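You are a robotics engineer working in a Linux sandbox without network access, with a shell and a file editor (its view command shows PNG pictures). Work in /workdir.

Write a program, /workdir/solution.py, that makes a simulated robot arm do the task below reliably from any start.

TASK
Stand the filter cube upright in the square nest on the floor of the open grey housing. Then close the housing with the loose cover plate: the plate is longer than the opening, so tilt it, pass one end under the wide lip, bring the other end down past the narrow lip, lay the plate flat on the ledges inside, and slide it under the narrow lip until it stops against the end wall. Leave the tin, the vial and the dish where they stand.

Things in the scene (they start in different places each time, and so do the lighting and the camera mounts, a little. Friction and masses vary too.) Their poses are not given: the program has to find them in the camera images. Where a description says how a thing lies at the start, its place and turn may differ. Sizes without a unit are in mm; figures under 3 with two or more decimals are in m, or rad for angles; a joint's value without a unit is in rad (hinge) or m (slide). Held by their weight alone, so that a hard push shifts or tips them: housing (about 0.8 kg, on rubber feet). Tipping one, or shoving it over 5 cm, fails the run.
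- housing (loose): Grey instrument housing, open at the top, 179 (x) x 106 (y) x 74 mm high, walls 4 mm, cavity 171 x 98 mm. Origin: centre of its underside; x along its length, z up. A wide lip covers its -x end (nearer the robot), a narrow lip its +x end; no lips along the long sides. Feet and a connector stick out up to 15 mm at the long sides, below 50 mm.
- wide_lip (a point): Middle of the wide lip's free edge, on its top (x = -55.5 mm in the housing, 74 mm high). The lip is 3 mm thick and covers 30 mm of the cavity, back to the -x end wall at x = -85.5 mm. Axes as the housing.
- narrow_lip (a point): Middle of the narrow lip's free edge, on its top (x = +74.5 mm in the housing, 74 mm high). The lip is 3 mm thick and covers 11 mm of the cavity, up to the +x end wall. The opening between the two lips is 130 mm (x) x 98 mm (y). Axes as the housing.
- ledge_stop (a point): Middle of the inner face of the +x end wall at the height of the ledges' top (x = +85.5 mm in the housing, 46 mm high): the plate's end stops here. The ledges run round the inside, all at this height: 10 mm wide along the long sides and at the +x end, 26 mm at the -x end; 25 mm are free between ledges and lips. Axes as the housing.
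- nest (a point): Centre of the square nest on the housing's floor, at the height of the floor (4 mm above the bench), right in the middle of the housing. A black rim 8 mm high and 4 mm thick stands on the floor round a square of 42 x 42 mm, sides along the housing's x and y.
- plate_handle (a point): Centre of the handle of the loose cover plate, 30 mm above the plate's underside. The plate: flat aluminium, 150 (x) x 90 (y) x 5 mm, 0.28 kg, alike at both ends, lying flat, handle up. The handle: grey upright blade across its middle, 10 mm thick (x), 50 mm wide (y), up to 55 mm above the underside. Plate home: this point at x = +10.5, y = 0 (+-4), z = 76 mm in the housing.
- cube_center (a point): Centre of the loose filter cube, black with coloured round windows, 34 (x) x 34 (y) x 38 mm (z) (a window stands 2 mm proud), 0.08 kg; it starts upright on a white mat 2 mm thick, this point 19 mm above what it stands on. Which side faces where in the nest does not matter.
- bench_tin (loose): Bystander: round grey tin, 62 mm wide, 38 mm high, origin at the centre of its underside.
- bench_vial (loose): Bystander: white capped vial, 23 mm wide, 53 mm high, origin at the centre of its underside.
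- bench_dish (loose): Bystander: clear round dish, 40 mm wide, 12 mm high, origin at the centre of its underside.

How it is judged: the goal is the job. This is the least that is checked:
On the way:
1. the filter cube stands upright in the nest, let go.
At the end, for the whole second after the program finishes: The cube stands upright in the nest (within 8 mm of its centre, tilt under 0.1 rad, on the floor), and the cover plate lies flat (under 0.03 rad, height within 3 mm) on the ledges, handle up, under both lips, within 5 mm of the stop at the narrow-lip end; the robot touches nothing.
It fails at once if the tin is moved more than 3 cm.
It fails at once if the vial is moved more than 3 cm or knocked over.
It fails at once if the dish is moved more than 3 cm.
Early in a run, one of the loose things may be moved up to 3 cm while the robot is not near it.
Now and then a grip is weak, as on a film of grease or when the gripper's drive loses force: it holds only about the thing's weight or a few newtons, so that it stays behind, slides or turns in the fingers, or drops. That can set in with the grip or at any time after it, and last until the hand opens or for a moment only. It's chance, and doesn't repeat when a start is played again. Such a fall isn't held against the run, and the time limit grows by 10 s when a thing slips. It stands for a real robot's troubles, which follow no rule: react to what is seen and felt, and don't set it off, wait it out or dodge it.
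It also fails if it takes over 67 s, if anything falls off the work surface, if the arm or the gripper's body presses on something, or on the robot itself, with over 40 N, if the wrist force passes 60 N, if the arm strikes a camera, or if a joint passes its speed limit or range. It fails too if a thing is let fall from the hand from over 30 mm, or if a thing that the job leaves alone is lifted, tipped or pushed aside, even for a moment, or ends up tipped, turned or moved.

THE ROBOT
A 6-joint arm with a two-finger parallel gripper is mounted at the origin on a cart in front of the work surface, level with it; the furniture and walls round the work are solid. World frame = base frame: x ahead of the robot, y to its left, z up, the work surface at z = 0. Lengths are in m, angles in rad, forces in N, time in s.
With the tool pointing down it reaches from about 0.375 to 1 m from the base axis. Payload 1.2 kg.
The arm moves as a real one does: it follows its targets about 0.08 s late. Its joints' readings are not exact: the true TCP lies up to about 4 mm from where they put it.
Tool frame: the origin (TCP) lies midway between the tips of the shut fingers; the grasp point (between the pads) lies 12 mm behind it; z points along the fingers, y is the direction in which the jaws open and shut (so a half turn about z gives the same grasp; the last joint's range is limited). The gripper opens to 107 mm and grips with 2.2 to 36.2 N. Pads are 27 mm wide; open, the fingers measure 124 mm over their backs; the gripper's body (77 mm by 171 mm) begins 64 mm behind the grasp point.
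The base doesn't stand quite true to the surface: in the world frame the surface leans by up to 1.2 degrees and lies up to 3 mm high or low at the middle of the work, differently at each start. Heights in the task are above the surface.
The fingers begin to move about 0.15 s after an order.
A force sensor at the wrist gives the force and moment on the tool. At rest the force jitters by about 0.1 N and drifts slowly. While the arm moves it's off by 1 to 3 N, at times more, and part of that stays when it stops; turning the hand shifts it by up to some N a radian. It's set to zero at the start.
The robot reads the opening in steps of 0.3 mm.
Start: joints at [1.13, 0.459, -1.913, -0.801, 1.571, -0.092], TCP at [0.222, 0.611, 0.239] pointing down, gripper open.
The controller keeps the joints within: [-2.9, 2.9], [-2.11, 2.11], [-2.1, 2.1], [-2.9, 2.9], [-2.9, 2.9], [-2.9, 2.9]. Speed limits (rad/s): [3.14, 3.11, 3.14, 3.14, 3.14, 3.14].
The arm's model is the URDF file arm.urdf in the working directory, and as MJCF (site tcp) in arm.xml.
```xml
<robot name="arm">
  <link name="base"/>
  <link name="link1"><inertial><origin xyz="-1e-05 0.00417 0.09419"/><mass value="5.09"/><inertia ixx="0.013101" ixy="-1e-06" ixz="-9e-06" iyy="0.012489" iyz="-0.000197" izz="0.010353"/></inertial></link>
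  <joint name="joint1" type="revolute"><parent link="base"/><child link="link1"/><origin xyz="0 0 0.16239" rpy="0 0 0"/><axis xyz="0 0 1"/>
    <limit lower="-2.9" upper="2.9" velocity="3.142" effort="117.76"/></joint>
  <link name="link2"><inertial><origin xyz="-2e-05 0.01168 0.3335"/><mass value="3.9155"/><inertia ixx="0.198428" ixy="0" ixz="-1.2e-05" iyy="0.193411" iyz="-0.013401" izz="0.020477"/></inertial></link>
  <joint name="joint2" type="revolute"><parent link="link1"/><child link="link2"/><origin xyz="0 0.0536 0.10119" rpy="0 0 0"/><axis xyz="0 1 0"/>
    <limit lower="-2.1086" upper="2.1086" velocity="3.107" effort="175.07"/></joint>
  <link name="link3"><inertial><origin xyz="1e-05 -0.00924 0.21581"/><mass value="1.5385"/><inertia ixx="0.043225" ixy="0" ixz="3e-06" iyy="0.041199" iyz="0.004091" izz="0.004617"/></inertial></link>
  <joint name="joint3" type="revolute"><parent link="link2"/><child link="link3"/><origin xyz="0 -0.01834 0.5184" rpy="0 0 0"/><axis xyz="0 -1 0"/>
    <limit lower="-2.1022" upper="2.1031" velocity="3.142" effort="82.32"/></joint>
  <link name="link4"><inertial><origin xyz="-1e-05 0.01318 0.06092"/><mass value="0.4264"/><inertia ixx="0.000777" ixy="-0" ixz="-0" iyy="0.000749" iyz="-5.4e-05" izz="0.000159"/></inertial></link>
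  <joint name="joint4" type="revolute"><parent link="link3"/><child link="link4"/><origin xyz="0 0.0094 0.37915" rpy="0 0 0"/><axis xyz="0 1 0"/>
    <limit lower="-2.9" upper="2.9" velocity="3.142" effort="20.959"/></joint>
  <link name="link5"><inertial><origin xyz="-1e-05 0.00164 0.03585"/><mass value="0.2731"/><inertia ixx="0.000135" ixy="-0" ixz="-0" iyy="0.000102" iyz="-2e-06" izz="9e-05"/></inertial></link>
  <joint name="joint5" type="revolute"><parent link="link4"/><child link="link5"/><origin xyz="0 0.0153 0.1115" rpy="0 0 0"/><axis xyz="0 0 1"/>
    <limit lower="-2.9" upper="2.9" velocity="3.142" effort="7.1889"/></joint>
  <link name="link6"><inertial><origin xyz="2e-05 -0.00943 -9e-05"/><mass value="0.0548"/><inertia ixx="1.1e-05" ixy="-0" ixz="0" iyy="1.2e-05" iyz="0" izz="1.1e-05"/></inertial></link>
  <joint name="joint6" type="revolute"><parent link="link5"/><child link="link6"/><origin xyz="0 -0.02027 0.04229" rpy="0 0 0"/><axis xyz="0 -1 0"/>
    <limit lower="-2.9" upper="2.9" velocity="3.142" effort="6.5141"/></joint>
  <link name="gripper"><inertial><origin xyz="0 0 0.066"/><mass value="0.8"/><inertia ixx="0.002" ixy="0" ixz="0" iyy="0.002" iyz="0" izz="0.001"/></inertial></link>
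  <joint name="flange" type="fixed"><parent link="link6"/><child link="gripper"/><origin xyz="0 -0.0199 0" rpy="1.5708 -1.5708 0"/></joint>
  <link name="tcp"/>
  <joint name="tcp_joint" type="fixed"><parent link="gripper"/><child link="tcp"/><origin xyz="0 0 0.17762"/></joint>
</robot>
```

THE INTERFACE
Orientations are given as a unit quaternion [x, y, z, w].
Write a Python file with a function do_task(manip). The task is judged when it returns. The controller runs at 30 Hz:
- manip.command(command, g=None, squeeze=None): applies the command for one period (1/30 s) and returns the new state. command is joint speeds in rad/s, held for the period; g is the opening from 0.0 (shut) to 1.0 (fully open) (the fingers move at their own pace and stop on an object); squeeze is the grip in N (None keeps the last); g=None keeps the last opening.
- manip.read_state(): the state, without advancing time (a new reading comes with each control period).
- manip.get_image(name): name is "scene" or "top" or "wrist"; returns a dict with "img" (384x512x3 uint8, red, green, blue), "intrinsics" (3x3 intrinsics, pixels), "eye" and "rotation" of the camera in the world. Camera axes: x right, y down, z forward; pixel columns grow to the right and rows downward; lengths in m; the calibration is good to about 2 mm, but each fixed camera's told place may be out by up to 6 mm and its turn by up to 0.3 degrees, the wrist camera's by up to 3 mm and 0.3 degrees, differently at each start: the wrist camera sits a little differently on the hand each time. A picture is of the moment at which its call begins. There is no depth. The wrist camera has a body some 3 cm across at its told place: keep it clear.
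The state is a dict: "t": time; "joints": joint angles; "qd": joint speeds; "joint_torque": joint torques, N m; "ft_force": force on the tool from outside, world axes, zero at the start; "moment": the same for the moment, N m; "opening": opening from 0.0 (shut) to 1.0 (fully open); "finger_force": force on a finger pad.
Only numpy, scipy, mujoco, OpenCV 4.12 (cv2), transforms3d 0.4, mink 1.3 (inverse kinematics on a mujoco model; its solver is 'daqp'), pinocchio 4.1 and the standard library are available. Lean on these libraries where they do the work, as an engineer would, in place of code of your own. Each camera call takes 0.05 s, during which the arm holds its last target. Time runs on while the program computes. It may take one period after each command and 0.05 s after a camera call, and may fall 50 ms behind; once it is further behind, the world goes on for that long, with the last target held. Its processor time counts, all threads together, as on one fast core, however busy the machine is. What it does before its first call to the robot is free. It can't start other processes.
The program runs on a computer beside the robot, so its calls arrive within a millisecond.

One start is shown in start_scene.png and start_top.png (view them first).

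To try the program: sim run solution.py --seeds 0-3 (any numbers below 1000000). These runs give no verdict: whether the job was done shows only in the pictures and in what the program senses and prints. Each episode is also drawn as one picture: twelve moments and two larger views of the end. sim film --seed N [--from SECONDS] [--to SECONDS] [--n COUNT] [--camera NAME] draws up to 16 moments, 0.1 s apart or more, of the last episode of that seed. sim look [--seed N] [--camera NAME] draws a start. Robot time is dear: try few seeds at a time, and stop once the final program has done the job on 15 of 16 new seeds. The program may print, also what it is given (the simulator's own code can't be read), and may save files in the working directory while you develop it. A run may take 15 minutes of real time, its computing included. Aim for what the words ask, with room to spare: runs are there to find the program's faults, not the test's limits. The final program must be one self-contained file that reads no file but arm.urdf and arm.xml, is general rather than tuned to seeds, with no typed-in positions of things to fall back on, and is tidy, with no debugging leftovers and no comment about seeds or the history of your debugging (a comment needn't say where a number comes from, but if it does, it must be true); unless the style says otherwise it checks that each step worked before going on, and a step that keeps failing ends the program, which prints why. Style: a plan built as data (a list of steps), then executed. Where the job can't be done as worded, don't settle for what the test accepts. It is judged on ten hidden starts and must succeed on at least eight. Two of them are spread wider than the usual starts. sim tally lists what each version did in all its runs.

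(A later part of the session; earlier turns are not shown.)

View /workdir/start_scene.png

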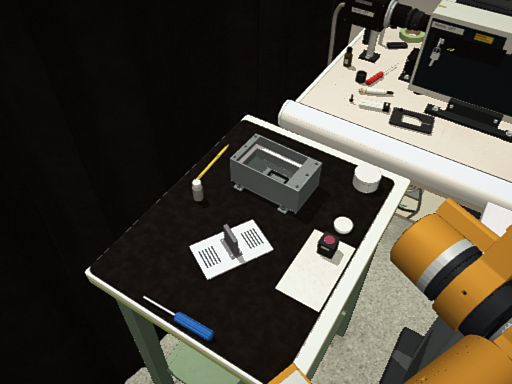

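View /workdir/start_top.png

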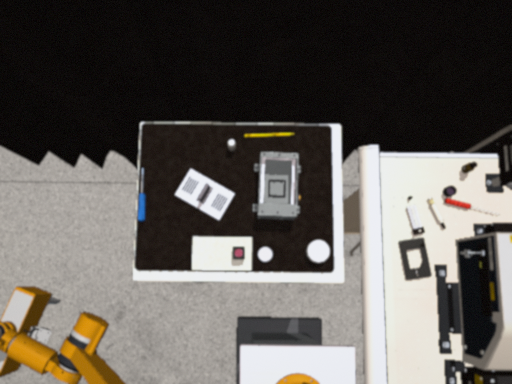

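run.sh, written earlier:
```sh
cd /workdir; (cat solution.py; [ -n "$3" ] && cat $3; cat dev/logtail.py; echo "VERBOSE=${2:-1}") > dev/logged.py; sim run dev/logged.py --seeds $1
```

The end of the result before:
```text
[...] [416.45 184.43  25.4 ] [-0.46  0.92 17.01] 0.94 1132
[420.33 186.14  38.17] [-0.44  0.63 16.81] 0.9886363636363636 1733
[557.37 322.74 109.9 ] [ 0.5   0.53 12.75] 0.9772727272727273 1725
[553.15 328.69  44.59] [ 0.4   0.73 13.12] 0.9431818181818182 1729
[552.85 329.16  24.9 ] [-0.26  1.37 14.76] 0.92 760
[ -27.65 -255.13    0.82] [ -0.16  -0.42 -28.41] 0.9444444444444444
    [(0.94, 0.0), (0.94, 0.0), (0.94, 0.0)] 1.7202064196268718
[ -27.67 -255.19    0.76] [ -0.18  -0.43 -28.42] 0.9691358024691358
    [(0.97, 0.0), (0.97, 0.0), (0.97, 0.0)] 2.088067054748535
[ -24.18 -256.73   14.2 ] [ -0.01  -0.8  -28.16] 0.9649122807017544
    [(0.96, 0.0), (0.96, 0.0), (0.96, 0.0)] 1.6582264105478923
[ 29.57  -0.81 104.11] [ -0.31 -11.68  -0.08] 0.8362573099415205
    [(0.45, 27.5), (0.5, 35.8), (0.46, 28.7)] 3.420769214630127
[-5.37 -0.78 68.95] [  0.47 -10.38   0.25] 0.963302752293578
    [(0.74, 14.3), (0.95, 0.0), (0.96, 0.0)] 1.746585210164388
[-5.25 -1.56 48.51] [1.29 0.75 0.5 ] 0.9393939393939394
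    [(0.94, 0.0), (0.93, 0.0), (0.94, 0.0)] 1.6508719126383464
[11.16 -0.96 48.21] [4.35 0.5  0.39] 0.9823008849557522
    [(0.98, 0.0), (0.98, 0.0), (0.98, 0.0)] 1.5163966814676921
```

```bash
cd /workdir; python - <<'E'
import sys;sys.path.insert(0,'dev');from ed import Ed
e=Ed()
e.r("def locate_cube(",'''def cube_place(view):
    """Roughly where the cube is, from its top window in a fixed camera's picture; None if hidden."""
    window = red_window(view)
    if window is None:
        return None
    return shift(view.at_height(window[0], 2 * CUBE_HALF_HEIGHT * MM)) @ mm(0, 0, -CUBE_HALF_HEIGHT)


def locate_cube(''')
e.r("(side, -22, 5), (side, 22, 5)","(side, -22, 5.3), (side, 22, 5.3)")
e.r("22 * s, 5), (x * end + 1, 22 * s, 5)","22 * s, 5.3), (x * end + 1, 22 * s, 5.3)")
e.w()
E
cat >> dev/logtail.py <<'E'
        else:print([s.split('touch ')[1] for s in _LOG['steps'] if 'touch ' in s],'min support',{b:round(float(min([f[3] for f in _LOG['fits'] if f[0]==b] or [0])),2) for b in('cube','plate','housing')},[s.split('inH')[1] for s in _LOG['steps'] if '  cube ' in s][-1:],[s.split('inH')[1] for s in _LOG['steps'] if '  plate ' in s][-1:])
E
cat > dev/a.py <<'E'
exec(open('solution.py').read());exec(open('dev/t.py').read())
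L,S=pickle.load(open('dev/p2.pkl','rb'));ref={n:i for n,i,s in L[:2]}
for k in range(24):
    o=[]
    for n in ref:
        v=View(dict(ref[n],img=cv2.imread(f'dev/{n}_{k}.png')[...,::-1].copy()));p=cube_place(v);o+=[None if p is None else p[:2,3],np.array(red_window(v)[1]) if p is not None else 0,v.red.sum()]
    print(k,*o)
E
python dev/a.py; sh dev/run.sh 2-7 0
```

```text
0 [0.42 0.2 ] [8.42 9.19] 247 [0.42 0.19] [ 8.64 11.38] 202
1 [0.44 0.2 ] [8.65 9.21] 230 [0.38 0.16] [ 9.14 11.4 ] 197
2 [0.42 0.22] [8.34 9.13] 231 [0.39 0.23] [10.06 11.93] 222
3 [0.41 0.22] [8.45 9.03] 247 [0.38 0.21] [ 9.91 11.8 ] 220
4 [0.38 0.24] [8.88 9.56] 235 [0.37 0.2 ] [ 9.59 11.42] 204
5 [0.43 0.24] [9.04 9.35] 222 [0.38 0.22] [10.07 12.03] 207
6 [0.43 0.28] [8.16 8.62] 231 [0.38 0.25] [10.09 11.6 ] 211
7 [0.43 0.29] [9.18 9.33] 245 [0.38 0.27] [10.06 12.11] 205
8 [0.4  0.26] [8.74 9.47] 212 [0.37 0.25] [ 9.06 11.26] 190
9 [0.42 0.23] [8.81 9.25] 245 [0.4  0.24] [ 9.75 12.08] 208
10 [0.44 0.27] [8.52 8.52] 225 [0.4  0.23] [ 9.29 11.37] 201
11 [0.41 0.24] [8.75 9.  ] 264 [0.41 0.21] [ 9.56 11.3 ] 217
12 [0.42 0.27] [8.62 8.94] 233 [0.4  0.24] [10.03 11.56] 207
13 [0.44 0.21] [8.08 8.23] 231 [0.4 0.2] [ 9.29 11.68] 209
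14 [0.39 0.23] [9.25 9.39] 258 [0.36 0.21] [ 9.04 11.24] 190
15 [0.42 0.19] [8.61 8.88] 243 [0.39 0.19] [ 9.48 11.9 ] 212
16 [0.42 0.22] [8.4  8.92] 224 [0.4  0.22] [ 9.98 11.88] 213
17 [0.43 0.25] [8.26 8.8 ] 222 [0.38 0.23] [10.32 11.76] 221
18 [0.43 0.24] [8.61 9.25] 237 [0.39 0.23] [ 9.36 11.71] 205
19 [0.41 0.27] [8.24 8.27] 233 [0.38 0.26] [10.44 12.29] 227
20 [0.42 0.23] [8.85 9.26] 225 [0.38 0.19] [ 9.5  11.81] 217
21 [0.39 0.24] [8.   8.45] 231 [0.37 0.2 ] [ 9.31 12.19] 211
22 [0.42 0.27] [8.93 9.49] 235 [0.4  0.25] [ 9.22 11.31] 189
23 [0.43 0.3 ] [8.84 9.51] 241 [0.4  0.25] [10.22 11.83] 217
seed 2: ran (27.87 s, 2.08 s of it while the program computed)
  peaks (forces smoothed over 0.04 s; joint_speed as a share of its limit): {'wrist_N': 5.66, 'joint_speed': 0.73}
  printed:
    The plate lies on the ledges, 0.0 mm from the stop.
    Done: the cube is in the nest and the housing is closed.
    dev/log_26062.pkl
    ['True after 12.4 of 16.0 peak 6.8 end 5.3', 'True after 2.9 of 9.0 peak 6.6 end 4.1', 'True after 18.9 of 22.0 peak 6.1 end 4.0'] min support {'cube': 0.88, 'plate': 0.91, 'housing': 0.69} [' [ 0.   0.2 20.5] [ 0.7  1.2 91. ]'] [' [10.5  0.9 46.8] [0.7 0.2 0.1]']
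seed 3: ran (28.5 s, 2.53 s of it while the program computed)
  peaks (forces smoothed over 0.04 s; joint_speed as a share of its limit): {'wrist_N': 5.56, 'joint_speed': 0.73}
  printed:
    The plate lies on the ledges, 0.0 mm from the stop.
    Done: the cube is in the nest and the housing is closed.
    dev/log_53181.pkl
    ['True after 12.3 of 16.0 peak 6.8 end 5.0', 'True after 3.2 of 9.0 peak 6.2 end 4.5', 'True after 18.9 of 22.3 peak 6.4 end 3.8'] min support {'cube': 0.85, 'plate': 0.81, 'housing': 0.7} [' [-0.  -0.9 23.8] [-1.6  1.6  1.5]'] [' [11.   1.2 46.9] [ 0.2 -0.1  0. ]']
seed 4: ran (28.2 s, 2.07 s of it while the program computed)
  peaks (forces smoothed over 0.04 s; joint_speed as a share of its limit): {'wrist_N': 5.97, 'joint_speed': 0.73}
  printed:
    The plate lies on the ledges, 0.1 mm from the stop.
    Done: the cube is in the nest and the housing is closed.
    dev/log_93948.pkl
    ['True after 13.0 of 16.0 peak 6.0 end 5.1', 'True after 3.3 of 9.0 peak 5.0 end 4.1', 'True after 18.0 of 21.8 peak 6.4 end 4.2'] min support {'cube': 0.91, 'plate': 0.88, 'housing': 0.76} [' [ 0.6  0.1 20.6] [ 0.5  1.  90.3]'] [' [10.2  1.  46.6] [ 0.2 -0.2  0. ]']
seed 5: ran (28.02 s, 2.29 s of it while the program computed)
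  peaks (forces smoothed over 0.04 s; joint_speed as a share of its limit): {'wrist_N': 6.03, 'joint_speed': 0.73}
  printed:
    The plate lies on the ledges, 0.1 mm from the stop.
    Done: the cube is in the nest and the housing is closed.
    dev/log_83505.pkl
    ['True after 12.6 of 16.0 peak 6.4 end 4.8', 'True after 3.4 of 9.0 peak 6.2 end 3.4', 'True after 18.5 of 22.0 peak 6.7 end 4.0'] min support {'cube': 0.91, 'plate': 0.92, 'housing': 0.66} [' [ 0.2  0.2 20. ] [-0.1  0.9 89.9]'] [' [10.4  0.3 47.4] [1.1 0.3 0.1]']
seed 6: ran (33.4 s, 1.45 s of it while the program computed)
  peaks (forces smoothed over 0.04 s; joint_speed as a share of its limit): {'wrist_N': 5.21, 'joint_speed': 0.73}
  printed:
    7.9 s: could not lift the cube: the cube slid in the fingers
    The plate lies on the ledges, 0.1 mm from the stop.
    Done: the cube is in the nest and the housing is closed.
    dev/log_54540.pkl
    ['False after 25.0 of 23.9 peak 0.7 end 0.4', 'True after 12.7 of 16.0 peak 6.9 end 5.5', 'True after 3.4 of 9.0 peak 6.2 end 4.2', 'True after 18.7 of 21.7 peak 5.8 end 4.0'] min support {'cube': 0.9, 'plate': 0.84, 'housing': 0.68} [' [ 0.8  0.5 19.6] [-0.1  0.7 90.2]'] [' [11.2  0.9 47.2] [0.7 0.1 0.1]']
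seed 7: ran (27.71 s, 1.84 s of it while the program computed)
  peaks (forces smoothed over 0.04 s; joint_speed as a share of its limit): {'wrist_N': 5.57, 'joint_speed': 0.73}
  printed:
    The plate lies on the ledges, 0.0 mm from the stop.
    Done: the cube is in the nest and the housing is closed.
    dev/log_98189.pkl
    ['True after 12.7 of 16.0 peak 4.9 end 4.1', 'True after 2.7 of 9.0 peak 6.1 end 4.0', 'True after 19.0 of 22.2 peak 6.3 end 3.8'] min support {'cube': 0.91, 'plate': 0.91, 'housing': 0.74} [' [ 0.1  0.1 21.3] [ 0.1  1.  89.9]'] [' [10.9  1.2 46.4] [ 0.4 -0.2  0. ]']
seed 2 drawn, picture: /workdir/pics/film_14_2.png
seed 3 drawn, picture: /workdir/pics/film_14_3.png
seed 4 drawn, picture: /workdir/pics/film_14_4.png
seed 5 drawn, picture: /workdir/pics/film_14_5.png
seed 6 drawn, picture: /workdir/pics/film_14_6.png
seed 7 drawn, picture: /workdir/pics/film_14_7.png
6 run
```

```bash
cd /workdir; python - <<'E'
import sys;sys.path.insert(0,'dev');from ed import Ed
e=Ed()
e.f('cube_seated','''
def cube_seated(job):
    """Upright, centred and square enough to be inside the rim, not on it."""
    error = inverse(NEST) @ job.in_housing(CUBE)
    x, y, z = error[:3, 3] / MM
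    square = abs((yaw_of(error) + np.pi / 4) % (np.pi / 2) - np.pi / 4) < 17 * DEG
    return not holding(job) and np.hypot(x, y) < 7 and -9 < z < 4.5 and tilt_of(error) < 0.07 and square
''')
e.w()
import pickle
G=pickle.load(open('dev/log_54540.pkl','rb'));print('\n'.join(G['steps'][5:18]));print([(round(s['t'],1),round(s['finger_force'],1),round(s['opening']*107,1)) for s in G['states'][120:200:5]])
E
cat > dev/inj.py <<'E'

# development only: open the hand at a chosen moment, without telling the program
def inject(stepname,when):
    import dataclasses
    st=dict(done=False)
    def wrap(action):
        def a(j):
            if st['done']:return action(j)
            m=j.arm.manip;orig=m.command;n=[0]
            def cmd(v,**k):
                if not st['done'] and when(j):st['done']=True;n[0]=1;print('INJECT',j.arm.state['t'],(inverse(j.poses[HOUSING])@j.arm.tool)[:3,3]*1000);k=dict(g=(j.arm.gap+3)/107)
                elif n[0]:
                    n[0]+=1
                    if n[0]==8 and not k:k=dict(g=0.)
                return orig(v,**k)
            m.command=cmd
            return action(j)
        return a
    for i,s in enumerate(PLAN):
        if s.name.startswith(stepname):PLAN[i]=dataclasses.replace(s,action=wrap(s.action))
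def dist(j):return np.linalg.norm((j.arm.tool[:2,3]-j.poses[HOUSING][:2,3]))
E
t(){ (cat dev/inj.py; echo "$2") > dev/inj2.py; sh dev/run.sh $1 ${3:-0} dev/inj2.py; }
t 8 "inject('carry the cube',lambda j:dist(j)<.185);inject('carry the plate',lambda j:dist(j)<.11)" 1
```

```text
3.2 grasp the cube gap 107.1
      cube 0.98 [403.7 265.5  28.7] [ 0.1  0.7 34.5] inH [-202.1  140.    28.7] [ 0.1  0.7 37.9]
5.5 lift the cube gap 33.9
      cube 1.00 [404.8 266.   29.4] [ 0.   0.5 34. ] inH [-201.1  140.5   29.4] [ 0.   0.5 37.4]   grip [-0.1 -0.4 -6.5] [ 0.   0.1 89.5]
      touch False after 25.0 of 23.9 peak 0.7 end 0.4
7.9  FAILED the cube slid in the fingers
7.9 find the cube gap 54.0
      cube 0.98 [404.2 266.1  26.9] [ 0.   0.4 34.8] inH [-201.6  140.6   26.9] [ 0.   0.4 38.2]
8.9 grasp the cube gap 54.0
      cube 0.96 [404.1 265.6  29.2] [ 0.2  0.6 34.5] inH [-201.7  140.1   29.2] [ 0.2  0.6 37.9]
11.3 lift the cube gap 33.9
      cube 0.96 [405.2 266.1  42.6] [-0.1  0.4 34.3] inH [-200.6  140.7   42.6] [-0.1  0.4 37.7]   grip [-0.  -0.4  6.2] [-0.2  0.2 89.7]
11.8 carry the cube over the nest gap 33.9
[(5.1, 0.0, 54.0), (5.2, 0.0, 54.0), (5.4, 32.0, 33.9), (5.6, 32.0, 33.9), (5.7, 3.2, 34.2), (5.9, 3.2, 34.2), (6.1, 3.2, 33.9), (6.3, 3.2, 33.9), (6.5, 3.2, 34.2), (6.6, 3.2, 34.2), (6.8, 3.2, 34.2), (7.0, 3.2, 34.2), (7.1, 3.2, 34.2), (7.3, 3.2, 34.2), (7.5, 3.2, 34.2), (7.6, 0.0, 48.9)]
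seed 8: ran (63.11 s, 3.88 s of it while the program computed)
  peaks (forces smoothed over 0.04 s; joint_speed as a share of its limit): {'wrist_N': 10.8, 'joint_speed': 0.73}
  printed:
    INJECT 7.3 [-119.1  140.4  111.7]
    7.9 s: could not carry the cube over the nest: it slipped out of the fingers
    23.1 s: had to stand the cube upright
    40.4 s: could not lift the plate: the plate slid in the fingers
    INJECT 45.7167 [ 44.7  96.7 120.7]
    46.4 s: could not carry the plate over the housing: the plate is not to be seen
    47.7 s: could not lift the plate: the hand met something on the way
    The plate lies on the ledges, 0.0 mm from the stop.
    Done: the cube is in the nest and the housing is closed.
    dev/log_63128.pkl
    0.0 survey the bench gap 107.1
          housing 0.95 [596.   91.7   1.2] [-0.   0.2  8.2] inH [596.   91.7   1.2] [-0.   0.2  8.2]
          plate 1.00 [626.7 330.5   6.3] [-0.3 -0.4 69.8] inH [ 64.2 232.9   6.3] [-0.3 -0.4 61.5]
    0.0 find the cube gap 107.1
          cube 0.93 [410.9 252.8  21.4] [-0.5  0.7 34.3] inH [-160.5  187.    21.4] [-0.5  0.7 26.1]
    3.3 grasp the cube gap 107.1
          cube 0.99 [410.6 252.4  24. ] [-0.4  0.7 34.3] inH [-160.9  186.5   24. ] [-0.4  0.7 26.1]
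    5.8 lift the cube gap 33.9
          cube 1.00 [413.  254.2  36. ] [-0.6  0.8 33.8] inH [-158.3  188.    36. ] [-0.6  0.8 25.6]   grip [-0.4  1.6  5.5] [-0.2  0.4 89.5]
    6.3 carry the cube over the nest gap 33.9
    7.9  FAILED it slipped out of the fingers
    7.9 find the cube gap 7.6
          cube 0.77 [498.3 187.5  17.4] [-20.2  88.3  14.3] inH [-83.4 109.8  17.4] [-20.2  88.3   6. ]
    13.1 grasp the cube gap 107.1
          cube 0.80 [499.7 187.   19. ] [ 67.3  89.3 102.3] inH [-82.  109.1  19. ] [67.3 89.3 94. ]
    17.6 stand the cube upright gap 33.9
          touch True after 8.9 of 22.0 peak 6.7 end 5.8
    23.1 find the cube gap 54.0
          cube 0.99 [411.6 253.7  23.4] [-0.2  0.3 29.2] inH [-159.7  187.8   23.4] [-0.2  0.3 21. ]
    24.5 grasp the cube gap 54.0
          cube 0.98 [411.6 254.1  22.9] [-0.3  0.8 30. ] inH [-159.6  188.2   22.9] [-0.3  0.8 21.7]
    27.1 lift the cube gap 33.9
          cube 0.98 [414.4 255.6  36.2] [-0.5  0.7 29.5] inH [-156.7  189.2   36.2] [-0.5  0.7 21.3]   grip [-0.   1.6  6.7] [-0.1  0.1 89.6]
    27.6 carry the cube over the nest gap 33.9
          cube 0.93 [596.7  90.5 115.3] [-0.1 -0.1  8.2] inH [  0.1  -0.3 115.3] [-0.1 -0.1 -0. ]   grip [-0.1  1.6  6.6] [-0.2  0.1 89.6]
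          housing 0.83 [591.3  97.2   3.1] [0.  0.4 8.7] inH [-4.2  7.1  3.1] [0.  0.4 0.4]
    29.5 lower the cube into the housing gap 33.9
          cube 0.97 [591.5  97.2  43.7] [0.1 0.4 8.6] inH [-0.1 -0.1 40.5] [ 0.1  0.1 -0.1]   grip [0.  1.5 6.8] [-0.1  0.1 89.5]
          housing 0.70 [591.6  97.2   3.2] [0.1 0.5 8.6] inH [ 0.2 -0.   0.1] [ 0.1  0.1 -0. ]
    30.9 seat the cube gap 33.9
          touch True after 12.3 of 16.0 peak 6.2 end 5.3
    33.2 confirm that the cube is in the nest gap 54.0
          cube 0.95 [591.8  97.2  24.2] [-0.6  0.1  8.5] inH [-0. -0. 21.] [-0.7 -0.4 -0.2]
          housing 0.88 [591.3  97.    2.9] [0.  0.5 8.7] inH [-0.4 -0.2 -0.3] [-0.1 -0.1  0.1]
    34.1 find the plate gap 54.0
          plate 1.00 [623.9 332.    3.3] [ 0.3  0.2 69.9] inH [ 67.8 227.4   0.9] [-0.1  0.  61.2]
    35.6 grasp the plate gap 54.0
          plate 0.99 [624.3 332.2   3.2] [ 0.6  0.4 69.9] inH [ 68.2 227.5   0.8] [ 0.2  0.2 61.2]
    38.2 lift the plate gap 9.9
          plate 0.95 [625.2 334.2   3. ] [ 0.8  0.5 70. ] inH [ 69.4 229.4   0.6] [ 0.4  0.2 61.3]   grip [ -0.6   1.4 -28.1] [ 0.3  0.2 90.1]
          touch False after 17.8 of 16.3 peak 0.5 end 0.1
    40.4  FAILED the plate slid in the fingers
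    40.4 find the plate gap 35.9
          plate 1.00 [624.5 333.6   3.2] [ 0.6  0.4 69.8] inH [ 68.6 228.8   0.8] [ 0.2  0.2 61.2]
    41.4 grasp the plate gap 35.9
          plate 0.99 [624.9 333.7   3.2] [ 0.7  0.4 69.9] inH [ 69.  228.9   0.7] [ 0.3  0.2 61.2]
    43.9 lift the plate gap 9.9
          plate 0.96 [626.6 335.5  16. ] [ 0.5  0.5 69.9] inH [ 70.9 230.4  13.6] [ 0.1  0.3 61.2]   grip [  0.1   1.4 -15. ] [-0.   0.3 90. ]
    44.4 carry the plate over the housing gap 9.9
          plate 0.55 [622.7 116.4  77.4] [ 0.5 -1.1  9.5] inH [33.4 14.4 74.8] [ 0.5 -1.5  0.8]   grip [-14.   -2.2 -47.2] [ 0.6 10.9 90.8]
    46.4  FAILED the plate is not to be seen
    46.4 lift the plate gap 10.2
          touch True after 0.5 of 109.8 peak 14.5 end 7.2
    47.7  FAILED the hand met something on the way
    47.7 find the plate gap 35.9
          plate 0.93 [616.6 115.   77.4] [-0.1  0.6  9.3] inH [27.2 14.  74.7] [-0.1  0.2  0.6]
    49.7 grasp the plate gap 106.8
          plate 0.97 [616.6 115.1  77.2] [0.1 0.4 9.3] inH [27.2 14.1 74.5] [ 0.1 -0.   0.6]
    52.6 lift the plate gap 9.9
          plate 0.88 [618.9 115.2  90. ] [0.1 0.4 9.2] inH [29.4 13.8 87.3] [ 0.1 -0.1  0.5]   grip [  0.2   1.4 -14.7] [ 0.   0.2 89.9]
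    53.1 carry the plate over the housing gap 9.9
          plate 0.94 [621.5 101.4 105.9] [  0.1 -11.6   8.7] inH [ 29.7  -0.2 103.2] [  0.  -12.1  -0. ]   grip [  0.2   1.4 -14.8] [ 0.1  0.1 89.9]
          housing 0.80 [591.1  96.9   3.3] [-0.1  0.3  8.6] inH [-0.1 -0.1  0.4] [-0.1 -0.2 -0.1]
    54.1 pass the plate under the wide lip gap 9.9
          plate 0.94 [586.1  96.3  71.5] [ -0.1 -10.9   8.6] inH [-5.4  0.1 68.2] [ -0.  -11.2  -0.1]   grip [  0.    1.4 -14.1] [ 0.1  1.  89.9]
    55.9 lay the plate on the ledges gap 9.9
          touch True after 3.0 of 9.0 peak 6.4 end 4.6
          plate 0.94 [586.1  95.9  51.1] [0.1 0.6 8.9] inH [-5.4 -0.3 47.8] [0.2 0.3 0.2]   grip [  0.3   1.3 -14. ] [ 0.3  1.3 90.1]
    57.6 slide the plate to the stop gap 9.9
          plate 0.95 [586.1  95.9  51.2] [0.3 0.7 8.9] inH [-5.3 -0.3 47.9] [0.3 0.4 0.3]   grip [  0.3   1.3 -13.9] [ 0.4  1.4 90.2]
          touch True after 18.9 of 22.0 peak 5.4 end 3.4
    60.6 confirm that the housing is closed gap 35.9
          plate 0.90 [601.8  99.4  49.7] [0.2 0.3 8.6] inH [10.7  0.9 46.4] [0.3 0.  0. ]
          housing 0.86 [591.3  96.9   3. ] [-0.1  0.4  8.7] inH [ 0.2  0.  -0.3] [-0.1  0.1  0. ]
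seed 8 drawn, picture: /workdir/pics/film_15_8.png
1 run
```

```bash
cd /workdir; python - <<'E'
import sys;sys.path.insert(0,'dev');from ed import Ed
e=Ed()
e.f('check_grip','''
    def check_grip(self):
        """Measure the thing in the fingers; returns the picture, in which it now screens others."""
        if not holding(self):
            raise StepFailed("it slipped out of the fingers")
        body, view, tool = self.held, self.view(), self.arm.tool
        fit = locate_held(body, tool, self.grip, view)
        if fit.support < body.min_support:
            self.set_down()
        self.accept(body, fit)
        self.grip = inverse(tool) @ fit.pose
        view.screens.append((body, fit.pose))
        return view
''')
e.f('test_lift','''
    def test_lift(self, offsets):
        """Move the thing a little and see that it comes along; if not, set it down."""
        start, grip = self.arm.tool, self.grip
        try:
            self.arm.move([shift(offset) @ start for offset in offsets], CAREFUL)
            self.check_grip()
            offset, rotvec = difference(grip, self.grip)
            if offset[2] > 4 * MM or abs(rotvec[1]) > 6 * DEG:
                raise StepFailed(f"the {self.held.name} slid in the fingers")
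            if self.arm.state["finger_force"] < SQUEEZE / 3:
                raise StepFailed("the grip is weak")
        except StepFailed:
            self.set_down()
            raise

    def set_down(self):
        """Lower whatever is still held until it stands on something, and let go."""
        if holding(self):
            height = self.arm.tool[2, 3] - self.poses[HOUSING][2, 3]
            self.arm.touch(-Z, max(height - 12 * MM, 5 * MM), 4, 2 * TOUCH)
            self.let_go(self.arm.gap + 20)
''')
e.t=e.t.replace("[12 * MM * Z], CUBE_GAP)","[12 * MM * Z])").replace("* Z], HANDLE_GAP)","* Z])").replace("uphill], HANDLE_GAP)","uphill])")
e.r("    views = [job.look_at(place, yaw)]\n","    job.arm.set_gap(CUBE_GAP, wait=False)\n    views = [job.look_at(place, yaw)]\n")
e.r("    guess, along = job.poses[PLATE]","    job.arm.set_gap(CUBE_GAP, wait=False)\n    guess, along = job.poses[PLATE]")
e.r("    job.arm.set_gap(CUBE_GAP, wait=False)\n    guess","    job.arm.set_gap(HANDLE_GAP)\n    guess")
e.w()
E
cat > dev/t.sh <<'E'
cd /workdir; (cat dev/inj.py; echo "$2") > dev/inj2.py; sh dev/run.sh $1 ${3:-0} dev/inj2.py
E
sh dev/t.sh 9 "inject('carry the cube',lambda j:dist(j)<.055);inject('pass the plate',lambda j:j.arm.tool[2,3]<.1)" 1;  sh dev/t.sh 7 "JOINT_RANGES[3]=(-2.62,2.62)"
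```

```text
seed 9: stopped at 67.00 s: out of time (67.0 s, 5.55 s of it while the program computed)
  peaks (forces smoothed over 0.04 s; joint_speed as a share of its limit): {'wrist_N': 2.1, 'joint_speed': 0.73}
  printed:
    INJECT 7.5833 [-51.5 -11.  112.5]
    8.1 s: could not carry the cube over the nest: it slipped out of the fingers
    18.3 s: could not grasp the cube: there is no room for the hand at the cube
    25.6 s: could not grasp the cube: there is no room for the hand at the cube
    38.6 s: could not find the cube: the cube is not to be seen
    52.7 s: could not find the cube: the cube is not to be seen
    66.7 s: could not find the cube: the cube is not to be seen
    dev/log_40759.pkl
    0.0 survey the bench gap 107.1
          housing 0.96 [572.4 312.5  -4.2] [0.  0.9 7.9] inH [572.4 312.5  -4.2] [0.  0.9 7.9]
          plate 0.97 [579.1  44.7   3.1] [ -0.8   0.7 -12.9] inH [ -28.5 -268.7    3.1] [ -0.8   0.7 -20.7]
    0.0 find the cube gap 107.1
          cube 0.94 [390.2 248.4  23.8] [-0.7  0.9  4. ] inH [-187.8  -41.1   23.8] [-0.7  0.9 -3.9]
    3.4 grasp the cube gap 54.0
          cube 0.96 [390.4 248.7  24.4] [-1.   1.1  3.9] inH [-187.7  -40.9   24.4] [-1.   1.1 -3.9]
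    5.8 lift the cube gap 33.9
          cube 0.94 [391.  249.8  36.8] [-1.   0.9  3.7] inH [-186.9  -39.9   36.8] [-1.   0.9 -4.1]   grip [-0.6 -0.7  5.3] [-0.1  0.2 89.8]
    6.3 carry the cube over the nest gap 33.9
    8.1  FAILED it slipped out of the fingers
    8.1 find the cube gap 26.9
          cube 0.65 [641.7 302.9 -10. ] [ 73.6  80.3 133.5] inH [ 68.7 -21.5 -10. ] [ 73.6  80.3 125.7]
          housing 0.88 [573.5 312.1   1.7] [-0.2  0.7  8.5] inH [ 2.4 -3.1  1.7] [-0.2  0.7  0.7]
    18.3 grasp the cube gap 107.1
    18.3  FAILED there is no room for the hand at the cube
    18.3 find the cube gap 107.1
          cube 0.56 [ 737.8  267.8 -246.7] [ 68.5 -44.9 -24. ] inH [ 158.8  -67.1 -246.8] [ 69.3 -45.3 -33.1]
    25.6 grasp the cube gap 107.1
    25.6  FAILED there is no room for the hand at the cube
    25.6 find the cube gap 107.1
    38.6  FAILED the cube is not to be seen
    38.6 find the cube gap 107.1
    52.7  FAILED the cube is not to be seen
    52.7 find the cube gap 107.1
    66.7  FAILED the cube is not to be seen
    66.7 find the cube gap 107.1
seed 9 drawn, picture: /workdir/pics/film_16_9.png
1 run
seed 7: ran (20.68 s, 1.48 s of it while the program computed)
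  peaks (forces smoothed over 0.04 s; joint_speed as a share of its limit): {'wrist_N': 3.19, 'joint_speed': 0.73}
  printed:
    17.7 s: could not carry the plate over the housing: [0.7 0.2 0.1] is out of reach
    18.2 s: could not carry the plate over the housing: [0.7 0.2 0.1] is out of reach
    18.8 s: could not carry the plate over the housing: [0.7 0.2 0.1] is out of reach
    19.3 s: could not carry the plate over the housing: [0.7 0.2 0.1] is out of reach
    Giving up after 4 tries: could not carry the plate over the housing: [0.7 0.2 0.1] is out of reach
    dev/log_98189.pkl
    ['False after 16.2 of 16.0 peak 3.0 end 2.8'] min support {'cube': 0.9, 'plate': 0.93, 'housing': 0.72} [' [ 0.4  0.4 19.5] [ 0.5  1.2 90.1]'] [' [ -41.7 -173.5   50.9] [ 0.1 -0.4  3. ]   grip [  0.2   1.2 -14.9] [ 0.2  0.  90.1]']
seed 7 drawn, picture: /workdir/pics/film_17_7.png
1 run
```

```bash
cd /workdir; cat > dev/a.py <<'E'
exec(open('solution.py').read());exec(open('dev/t.py').read())
G=load(40759)
S=[(k,s) for k,s in enumerate(G['shots']) if 8<s[1]<19];print([(k,s[0],s[1]) for k,s in S])
W=[s for k,s in S if s[0]=='wrist'][:6]+[s for k,s in S if s[0]!='wrist'][:2]
mont([s[2]['img'][...,::-1] for s in W],4)
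print('\n'.join(load(98189)['steps'][:24]))
E
python dev/a.py
```

View /workdir/dev/m.png

```text
[(5, 'wrist', 8.7833), (6, 'top', 8.8667), (7, 'scene', 8.8667), (8, 'wrist', 9.7), (9, 'top', 9.7), (10, 'scene', 9.7), (11, 'wrist', 11.2167), (12, 'top', 11.2167), (13, 'scene', 11.2167), (14, 'wrist', 13.3667), (15, 'top', 13.3667), (16, 'scene', 13.3667), (17, 'wrist', 16.25), (18, 'wrist', 18.3333)]
0.0 survey the bench gap 107.1
      housing 0.96 [627.2 219.8  -0.9] [ 0.8 -0.  -8.2] inH [627.2 219.8  -0.9] [ 0.8 -0.  -8.2]
      plate 1.00 [532.8  50.9   0.9] [ 0.5  0.1 -5.5] inH [ -68.9 -181.1    0.9] [0.5 0.1 2.7]
0.0 find the cube gap 107.1
      cube 0.95 [406.7 253.8  23.7] [-0.5 -0.5 76.5] inH [-222.6    1.9   23.7] [-0.5 -0.5 84.7]
3.3 grasp the cube gap 54.0
      cube 0.98 [406.7 253.6  24.7] [-0.2 -1.  76.2] inH [-222.6    1.6   24.7] [-0.2 -1.  84.4]
5.6 lift the cube gap 33.9
      cube 0.99 [409.3 253.9  37.1] [  0.9  -0.3 -13.9] inH [-220.     2.3   37.1] [ 0.9 -0.3 -5.7]   grip [0.  1.4 5.7] [-0.2  0.2 89.8]
6.1 carry the cube over the nest gap 33.9
      cube 0.90 [626.1 220.5 116.2] [ 1.5 -3.1 -8. ] inH [ -0.7   0.1 116.2] [ 1.5 -3.1  0.2]   grip [0.2 1.3 5.9] [-0.2  0.3 90.1]
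      housing 0.87 [631.7 222.4   6.9] [ 1.1 -0.6 -7.2] inH [4.6 2.7 6.9] [ 1.1 -0.6  1. ]
7.9 lower the cube into the housing gap 33.9
      cube 0.97 [631.2 221.5  47. ] [ 1.1 -0.4 -7.1] inH [ 0.  -0.1 40.1] [-0.   0.2  0.1]   grip [0.2 1.3 5.9] [-0.2  0.4 90.2]
      housing 0.72 [631.7 222.3   7. ] [ 1.3 -0.5 -7.2] inH [ 0.1 -0.   0.1] [ 0.2  0.1 -0. ]
9.2 seat the cube gap 33.9
      touch False after 16.2 of 16.0 peak 3.0 end 2.8
11.8 confirm that the cube is in the nest gap 54.0
      cube 0.93 [632.  222.3  26.6] [-0.  -0.1 82.9] inH [ 0.4  0.4 19.5] [ 0.5  1.2 90.1]
      housing 0.89 [631.6 222.2   6.9] [ 1.1 -0.6 -7.2] inH [-0.1 -0.2 -0.2] [-0.1 -0.1  0. ]
12.8 find the plate gap 54.0
      plate 0.97 [563.7  55.2   3.3] [ 0.7 -0.3 -4.3] inH [ -46.6 -174.2    0.4] [-0.4  0.4  2.9]
14.5 grasp the plate gap 35.9
      plate 0.97 [563.7  54.7   3.1] [ 1.  -0.4 -4.3] inH [ -46.5 -174.7    0.2] [-0.1  0.2  2.9]
```

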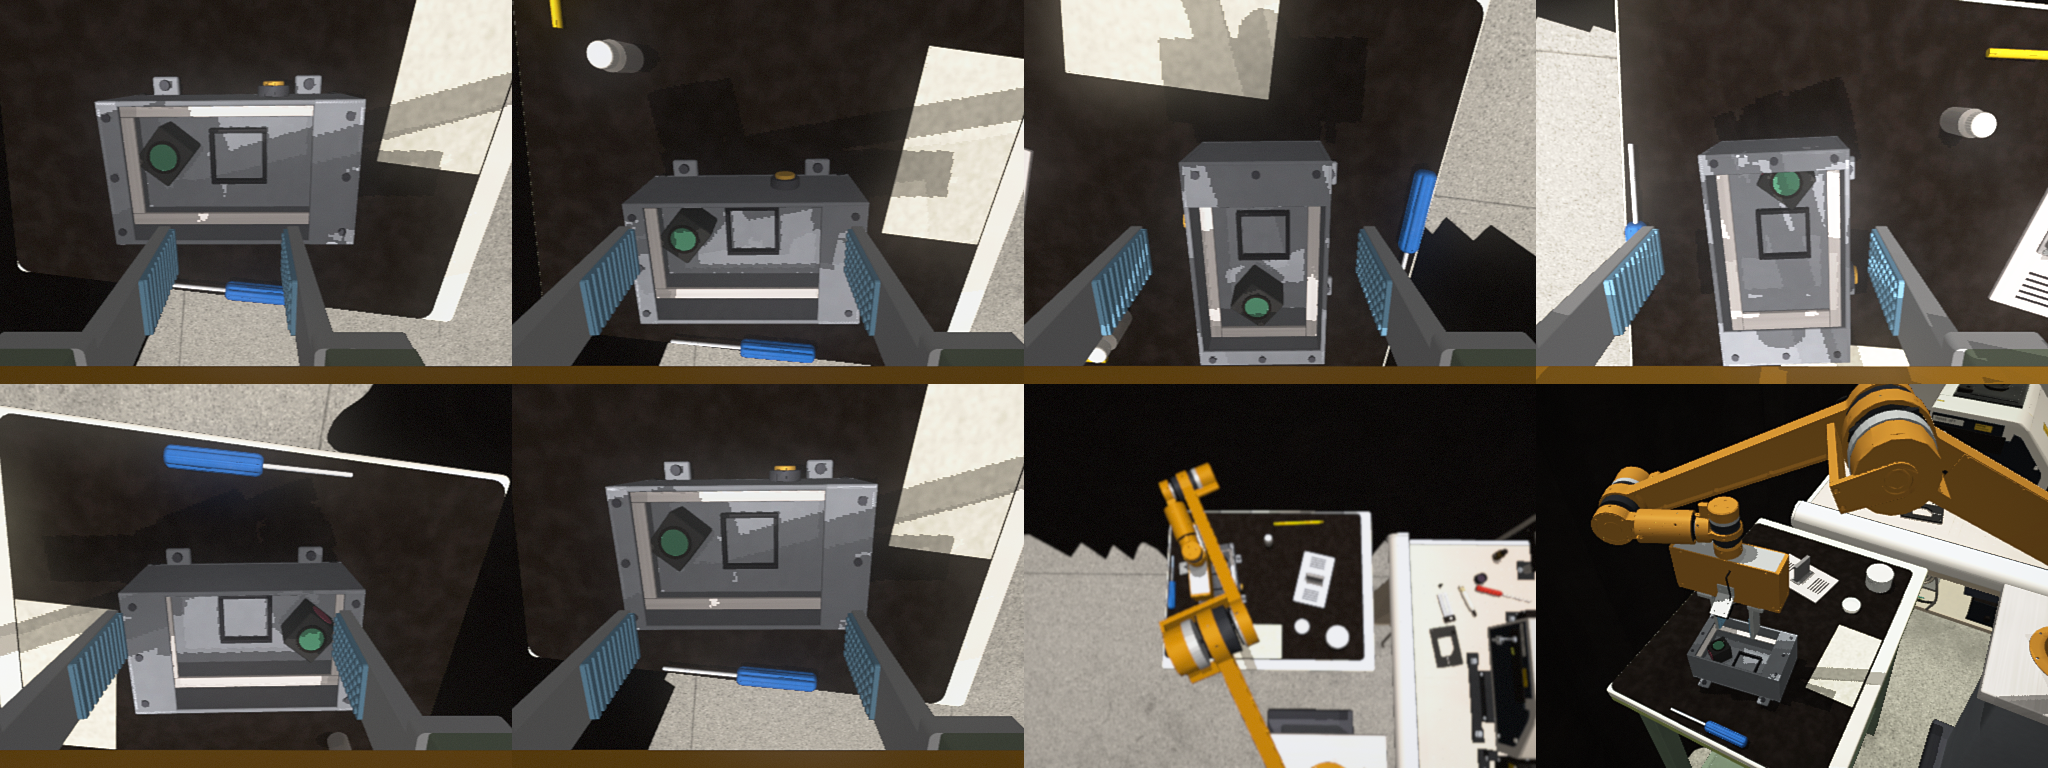

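```bash
cd /workdir; python - <<'E'
import sys;sys.path.insert(0,'dev');from ed import Ed
e=Ed()
e.r("""[((-14, 14), (pad, pad + 12 * s), (-25, 0)),
                  ((-14, 14), (pad, pad + 17 * s), (-50, -25)),
                  ((-15, 15), (pad, pad + 22 * s), (-76, -50)),
                  ((-18, 18)""","""[((-13.5, 13.5), (pad, pad + 9 * s), (-76, 0)), ((-18, 18)""")
e.r("screen, screen_pose, 1.5 * MM)","screen, screen_pose, screen.margin)")
e.r("boxes, min_support=0.5):","boxes, min_support=0.5, margin=1.5):")
e.r("is not believed\n","is not believed\n        self.margin = margin * MM  # how much it is grown when it hides other things\n")
e.r("(-170, -112))])","(-170, -112))], margin=4)")
e.r("((-39, 39), (-86, 86), (-170, -76)), ((65","((-39, 39), (-86, 86), (-170, -76)), ((65")
e.r("np.linspace(*box.T, 5)","np.linspace(*box.T, 7)")
# priors and spins in world axes
e.r("return guess @ shift(change[:3]) @ turn(change[3:])","return shift(change[:3]) @ turned(guess, change[3:])")
e.r("degrees about, the guess's axes.","degrees about, the world's axes.")
e.r("spins = [pose @ turn(Z * angle) for angle in span(4","spins = [turned(pose, Z * angle) for angle in span(4")
e.r("spins = [guess @ turn(Z * angle)","spins = [turned(guess, Z * angle)")
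i=e.t.index("    # A circle's picture");j=e.t.index("def locate_blank_cube")
e.t=e.t[:i]+'''    # A circle's picture allows two normals. Standing upright or flat on a side is preferred to leaning.
    leaning = [transform(turn(s * slant * directions[0]), -ray) for s in (-1, 1)]
    resting = [Z] + [unit(normal * (1, 1, 0)) for normal in leaning if abs(normal[2]) < 0.4]
    depths = np.outer(span(0.15 * distance, 4 * MM), ray)
    ranked = []
    for normals, freedom, bonus in ((resting, RESTING, 0.12), (leaning, LOOSE, 0)):
        for normal in normals:
            face = (level(view.eye + distance * ray, np.arctan2(normal[1], normal[0]))
                    @ turn(Y * np.arccos(normal[2])))
            if freedom is RESTING:
                faces = [turned(face, Z * spin) for spin in span(45 * DEG, 5 * DEG)]
            else:
                faces = [face @ turn(Z * spin) for spin in span(45 * DEG, 5 * DEG)]
            guesses = [each @ mm(0, 0, -CUBE_HALF_HEIGHT) for each in faces]
            pose, = search(CUBE, guesses, depths, 2.5 * MM, view, 1)
            fit = refine(CUBE, pose, view, freedom, (3, 2, 1.5))
            if fit.support > CUBE.min_support and 5 * MM < fit.pose[2, 3] < (HOUSING_TOP + 35) * MM:
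                ranked.append((fit.support + bonus, fit))
    return max(ranked, key=lambda entry: entry[0])[1] if ranked else None


'''+e.t[j:]
e.r("LOOSE = (10,","RESTING = (10, 10, 10, 1, 1, 10)\nLOOSE = (10,")
e.r("view, (5,) * 6, keep=8)","view, STANDING, keep=8)")
e.f('choose','''
    def choose(self, body, options):
        """From (cost, tool pose, gap) options, a cheap one in reach with room for the hand.

        Returns its tool pose, its gap and the wrist branch.
        """
        obstacles = [item for item in self.poses.items() if item[0] is not body] + self.bystanders
        obstacles.append((BENCH, self.poses[HOUSING] @ mm(0, 0, -8)))
        ranked = []
        for cost, tool, gap in sorted(options, key=lambda option: option[0]):
            if ranked and cost > min(entry[0] for entry in ranked):
                break
            room = clearance(transform(tool, hand_points(gap)), obstacles) / MM
            for folded in (True, False) if room > 0 else ():
                joints = self.arm.reach(tool, folded, 2.5 * DEG)
                if joints is not None and abs(joints[5]) < JOINT_RANGES[5, 1] - 0.15:
                    swing = abs(yaw_of(inverse(self.poses[HOUSING] @ JAWS_ALONG_X) @ tool))
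                    ranked.append((cost + swing + 3 * max(6 - room, 0) + 10 * (not folded), tool, gap, folded))
                    break
        if not ranked:
            raise StepFailed(f"there is no room for the hand at the {body.name}")
        return min(ranked, key=lambda entry: entry[0])[1:]
''')
e.r("def grasp(self, body, options, gap, widths, sides)","def grasp(self, body, options, widths, sides)")
e.r("tool, folded = self.choose(body, options(before), gap)","tool, gap, folded = self.choose(body, options(before))")
e.r("tool = self.poses[body] @ inverse(before) @ tool\n","tool = self.poses[body] @ inverse(before) @ tool @ shift(-Y * self.jaw_offset)\n")
e.r("        self.free_spot = None","        self.jaw_offset = 0.0  # where along the tool's y the wrist camera sees the middle of the jaws\n        self.free_spot = None")
e.r("""            self.set_down()
            raise
""","""            self.set_down()
            raise
        self.jaw_offset = self.grip[1, 3]
""")
e.f('cube_grasps','''
def cube_grasps(cube):
    """Grasps on two sides, best deep and along the cube's axis; in a tight place, any hold from above."""
    options = []
    for depth, slack in product((CUBE_DEPTH, -CUBE_DEPTH), (CUBE_GAP - CUBE_WIDTH, 6)):
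        cost = (CUBE_DEPTH - depth) / 2 + (CUBE_GAP - CUBE_WIDTH - slack) / 2
        for side, pitch in product(range(4), range(-30, 181, 15)):  # righting it swings the camera up
            tool = cube @ turn(Z * side * np.pi / 2) @ DOWN @ turn(Y * pitch * DEG) @ mm(0, 0, depth)
            lean = tilt_of(tool @ DOWN) / DEG
            if lean < 35:
                options.append((cost + abs(pitch) / 5 + lean / 6, tool, CUBE_WIDTH + slack))
        for yaw, aside in product(range(0, 360, 10), (0, -8, 8)):
            tool = level(cube[:3, 3], yaw * DEG) @ DOWN @ mm(aside, 0, depth)
            width = np.ptp(transform(cube, grid(*CUBE.boxes[0])) @ tool[:3, 1]) / MM
            options.append((cost + width + abs(aside), tool, round(width + slack)))
    return options
''')
e.r("job.grasp(CUBE, cube_grasps, CUBE_GAP, (CUBE_WIDTH - 3, 2 * CUBE_HALF_HEIGHT + 1.5), 4)","job.grasp(CUBE, cube_grasps, (CUBE_WIDTH - 3, 1.55 * CUBE_WIDTH), 4)")
e.r("job.grasp(PLATE, plate_grasps, HANDLE_GAP, ","job.grasp(PLATE, plate_grasps, ")
e.r("@ JAWS_ALONG_X) for end in range(2)]","@ JAWS_ALONG_X, HANDLE_GAP)\n            for end in range(2)]")
e.r("    return tilt_of(DOWN @ job.grip) < MAX_SKEW","    return tilt_of(DOWN @ job.grip) < MAX_SKEW and job.arm.gap < CUBE_WIDTH + 2.5")
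e.r("np.pi, MAX_ROLL)\n","np.pi, MAX_ROLL)\n    if job.arm.gap > CUBE_WIDTH + 2.5:  # not held by two sides: put it down as it is, for a better grasp\n        roll = 0\n    gap = round(job.arm.gap + 20)\n")
e.r("unit(job.free_spot)), tool))  # leaning sideways is easiest","unit(job.free_spot)), tool, gap))  # sideways is easiest")
e.r("tool, folded = job.choose(CUBE, options, CUBE_GAP)","tool, gap, folded = job.choose(CUBE, options)")
e.r("1.5 * TOUCH)\n    job.let_go(CUBE_GAP)","1.5 * TOUCH)\n    job.let_go(gap)")
e.f('hand_points','''
@cache
def hand_points(gap):
    """Points that fill the fingers, the gripper's body and the wrist camera, in the tool frame."""
    pad = gap / 2
    fingers = grid(span(13.5, 13.5), (-pad - 9, -pad, pad, pad + 9), np.linspace(-76, 0, 32))
    body = grid(span(39, 13), span(86, 21.5), (-76, -120, -170))
    camera = grid((65, 85, 105), span(35, 35), (-138, -178))
    return np.vstack([fingers, body, camera]) * MM
''')
e.r("from itertools","from functools import cache\nfrom itertools")
e.r('''        job.track(HOUSING, job.look_into_housing())
''','''        view = job.look_into_housing()
        job.track(HOUSING, view)
        job.track(CUBE, view)
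''')
e.w()
E
cat > dev/a.py <<'E'
exec(open('solution.py').read());exec(open('dev/t.py').read())
print(sorted({round(s['finger_force']) for s in load(98189)['states'] if 9<s['t']<11}))
G=load(40759);H=[f[2] for f in G['fits'] if f[0]=='housing'][-1]
j=Job(_Fake());j.poses[HOUSING]=H
for k,s in enumerate(G['shots'][:36]):
    if s[0]!='wrist':continue
    v=vw(G,k);v.screens.append((HOUSING,H));t=time.time();f=locate_cube(v)
    if k==5:f=locate_blank_cube(H[:3,3],H[2,3],v)
    if f:
        print(k,show(inverse(H)@f.pose),f.support,time.time()-t);t=time.time()
        try:a=j.choose(CUBE,cube_grasps(f.pose));print('   ',show(inverse(H)@a[0]),a[1:],time.time()-t)
        except StepFailed as e:print(e,time.time()-t)
grip=inverse(mm(0,0,15)@JAWS_ALONG_X);cg=inverse(mm(0,0,-6)@JAWS_ALONG_X)
for az,yaw in product((0,.3,.6),(-.55,0,.55)):
    o=''
    for r in np.arange(.46,.80,.01):
        H=level([r*np.cos(az),r*np.sin(az),0],yaw)
        b=ARM.branch_for([H@p@inverse(grip) for p in(PLATE_DIPPED,PLATE_TUCKED,PLATE_LEVEL,PLATE_HOME)]);c=ARM.branch_for([H@NEST@inverse(cg)])
        if b is not None and ARM.reach(H@PLATE_ABOVE@inverse(grip),b,15*DEG) is None:b=None
        if c is not None and any(ARM.reach(H@mm(0,0,z)@NEST@inverse(cg),c,15*DEG) is None for z in(92,130)):c=None
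        o+={True:'F',False:'S',None:'-'}[b]+{True:'f',False:'s',None:'-'}[c]+' '
    print(az,yaw,'\t',o)
E
python dev/a.py
```

```text
[23]
2 [-190.94  -35.88   19.61] [-0.46  0.25 -4.55] 0.94 0.18268465995788574
    [-190.97  -35.93   13.61] [179.75  -0.46 -94.55] (54, True) 0.08024263381958008
3 [-190.75  -35.76   20.67] [-0.43  0.11 -4.8 ] 0.97 0.1450796127319336
    [-190.77  -35.81   14.67] [179.89  -0.43 -94.8 ] (54, True) 0.08181953430175781
4 [-189.97  -34.45   32.4 ] [-0.71 -0.12 -5.01] 0.9818181818181818 0.16144275665283203
    [-189.96  -34.53   26.4 ] [-179.88   -0.71  -95.01] (54, True) 0.07990217208862305
5 [-2.35 -5.47 22.11] [89.21 -0.16 89.9 ] 0.94 0.49823594093322754
    [-2.28 -5.44 16.11] [-179.33    0.23  -88.52] (58, True) 0.14525485038757324
17 [60.47 -5.71 19.78] [-6.47 88.95 44.25] 0.9830508474576272 0.22866153717041016
    [60.4  -5.73 25.78] [-179.33    0.23  -88.52] (70, True) 0.4490058422088623
0 -0.55 	 Ff Ff Ff Ff Ff Ff Ff Ff Ff Ff Ff Ff Ff Ff Ff Ff Ff Ff Ff Ff Ff Ff Ff Ff Ff Ff Sf Sf Ss Ss Ss Ss Ss Ss 
0 0 	 Ff Ff Ff Ff Ff Ff Ff Ff Ff Ff Ff Ff Ff Ff Ff Ff Ff Ff Ff Ff Ff Ff Ff Ff Ff Ff Sf Sf Ss Ss Ss Ss Ss Ss 
0 0.55 	 Ff Ff Ff Ff Ff Ff Ff Ff Ff Ff Ff Ff Ff Ff Ff Ff Ff Ff Ff Ff Ff Ff Ff Ff Ff Ff Sf Sf Ss Ss Ss Ss Ss Ss 
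0.3 -0.55 	 Ff Ff Ff Ff Ff Ff Ff Ff Ff Ff Ff Ff Ff Ff Ff Ff Ff Ff Ff Ff Ff Ff Ff Ff Ff Ff Ff Sf Ss Ss Ss Ss Ss Ss 
0.3 0 	 Ff Ff Ff Ff Ff Ff Ff Ff Ff Ff Ff Ff Ff Ff Ff Ff Ff Ff Ff Ff Ff Ff Ff Ff Ff Ff Sf Sf Ss Ss Ss Ss Ss Ss 
0.3 0.55 	 Ff Ff Ff Ff Ff Ff Ff Ff Ff Ff Ff Ff Ff Ff Ff Ff Ff Ff Ff Ff Ff Ff Ff Ff Ff Ff Sf Sf Ss Ss Ss Ss Ss Ss 
0.6 -0.55 	 Ff Ff Ff Ff Ff Ff Ff Ff Ff Ff Ff Ff Ff Ff Ff Ff Ff Ff Ff Ff Ff Ff Ff Ff Ff Ff Ff Sf Ss Ss Ss Ss Ss Ss 
0.6 0 	 Ff Ff Ff Ff Ff Ff Ff Ff Ff Ff Ff Ff Ff Ff Ff Ff Ff Ff Ff Ff Ff Ff Ff Ff Ff Ff Sf Sf Ss Ss Ss Ss Ss Ss 
0.6 0.55 	 Ff Ff Ff Ff Ff Ff Ff Ff Ff Ff Ff Ff Ff Ff Ff Ff Ff Ff Ff Ff Ff Ff Ff Ff Ff Ff Sf Sf Ss Ss Ss Ss Ss Ss
```

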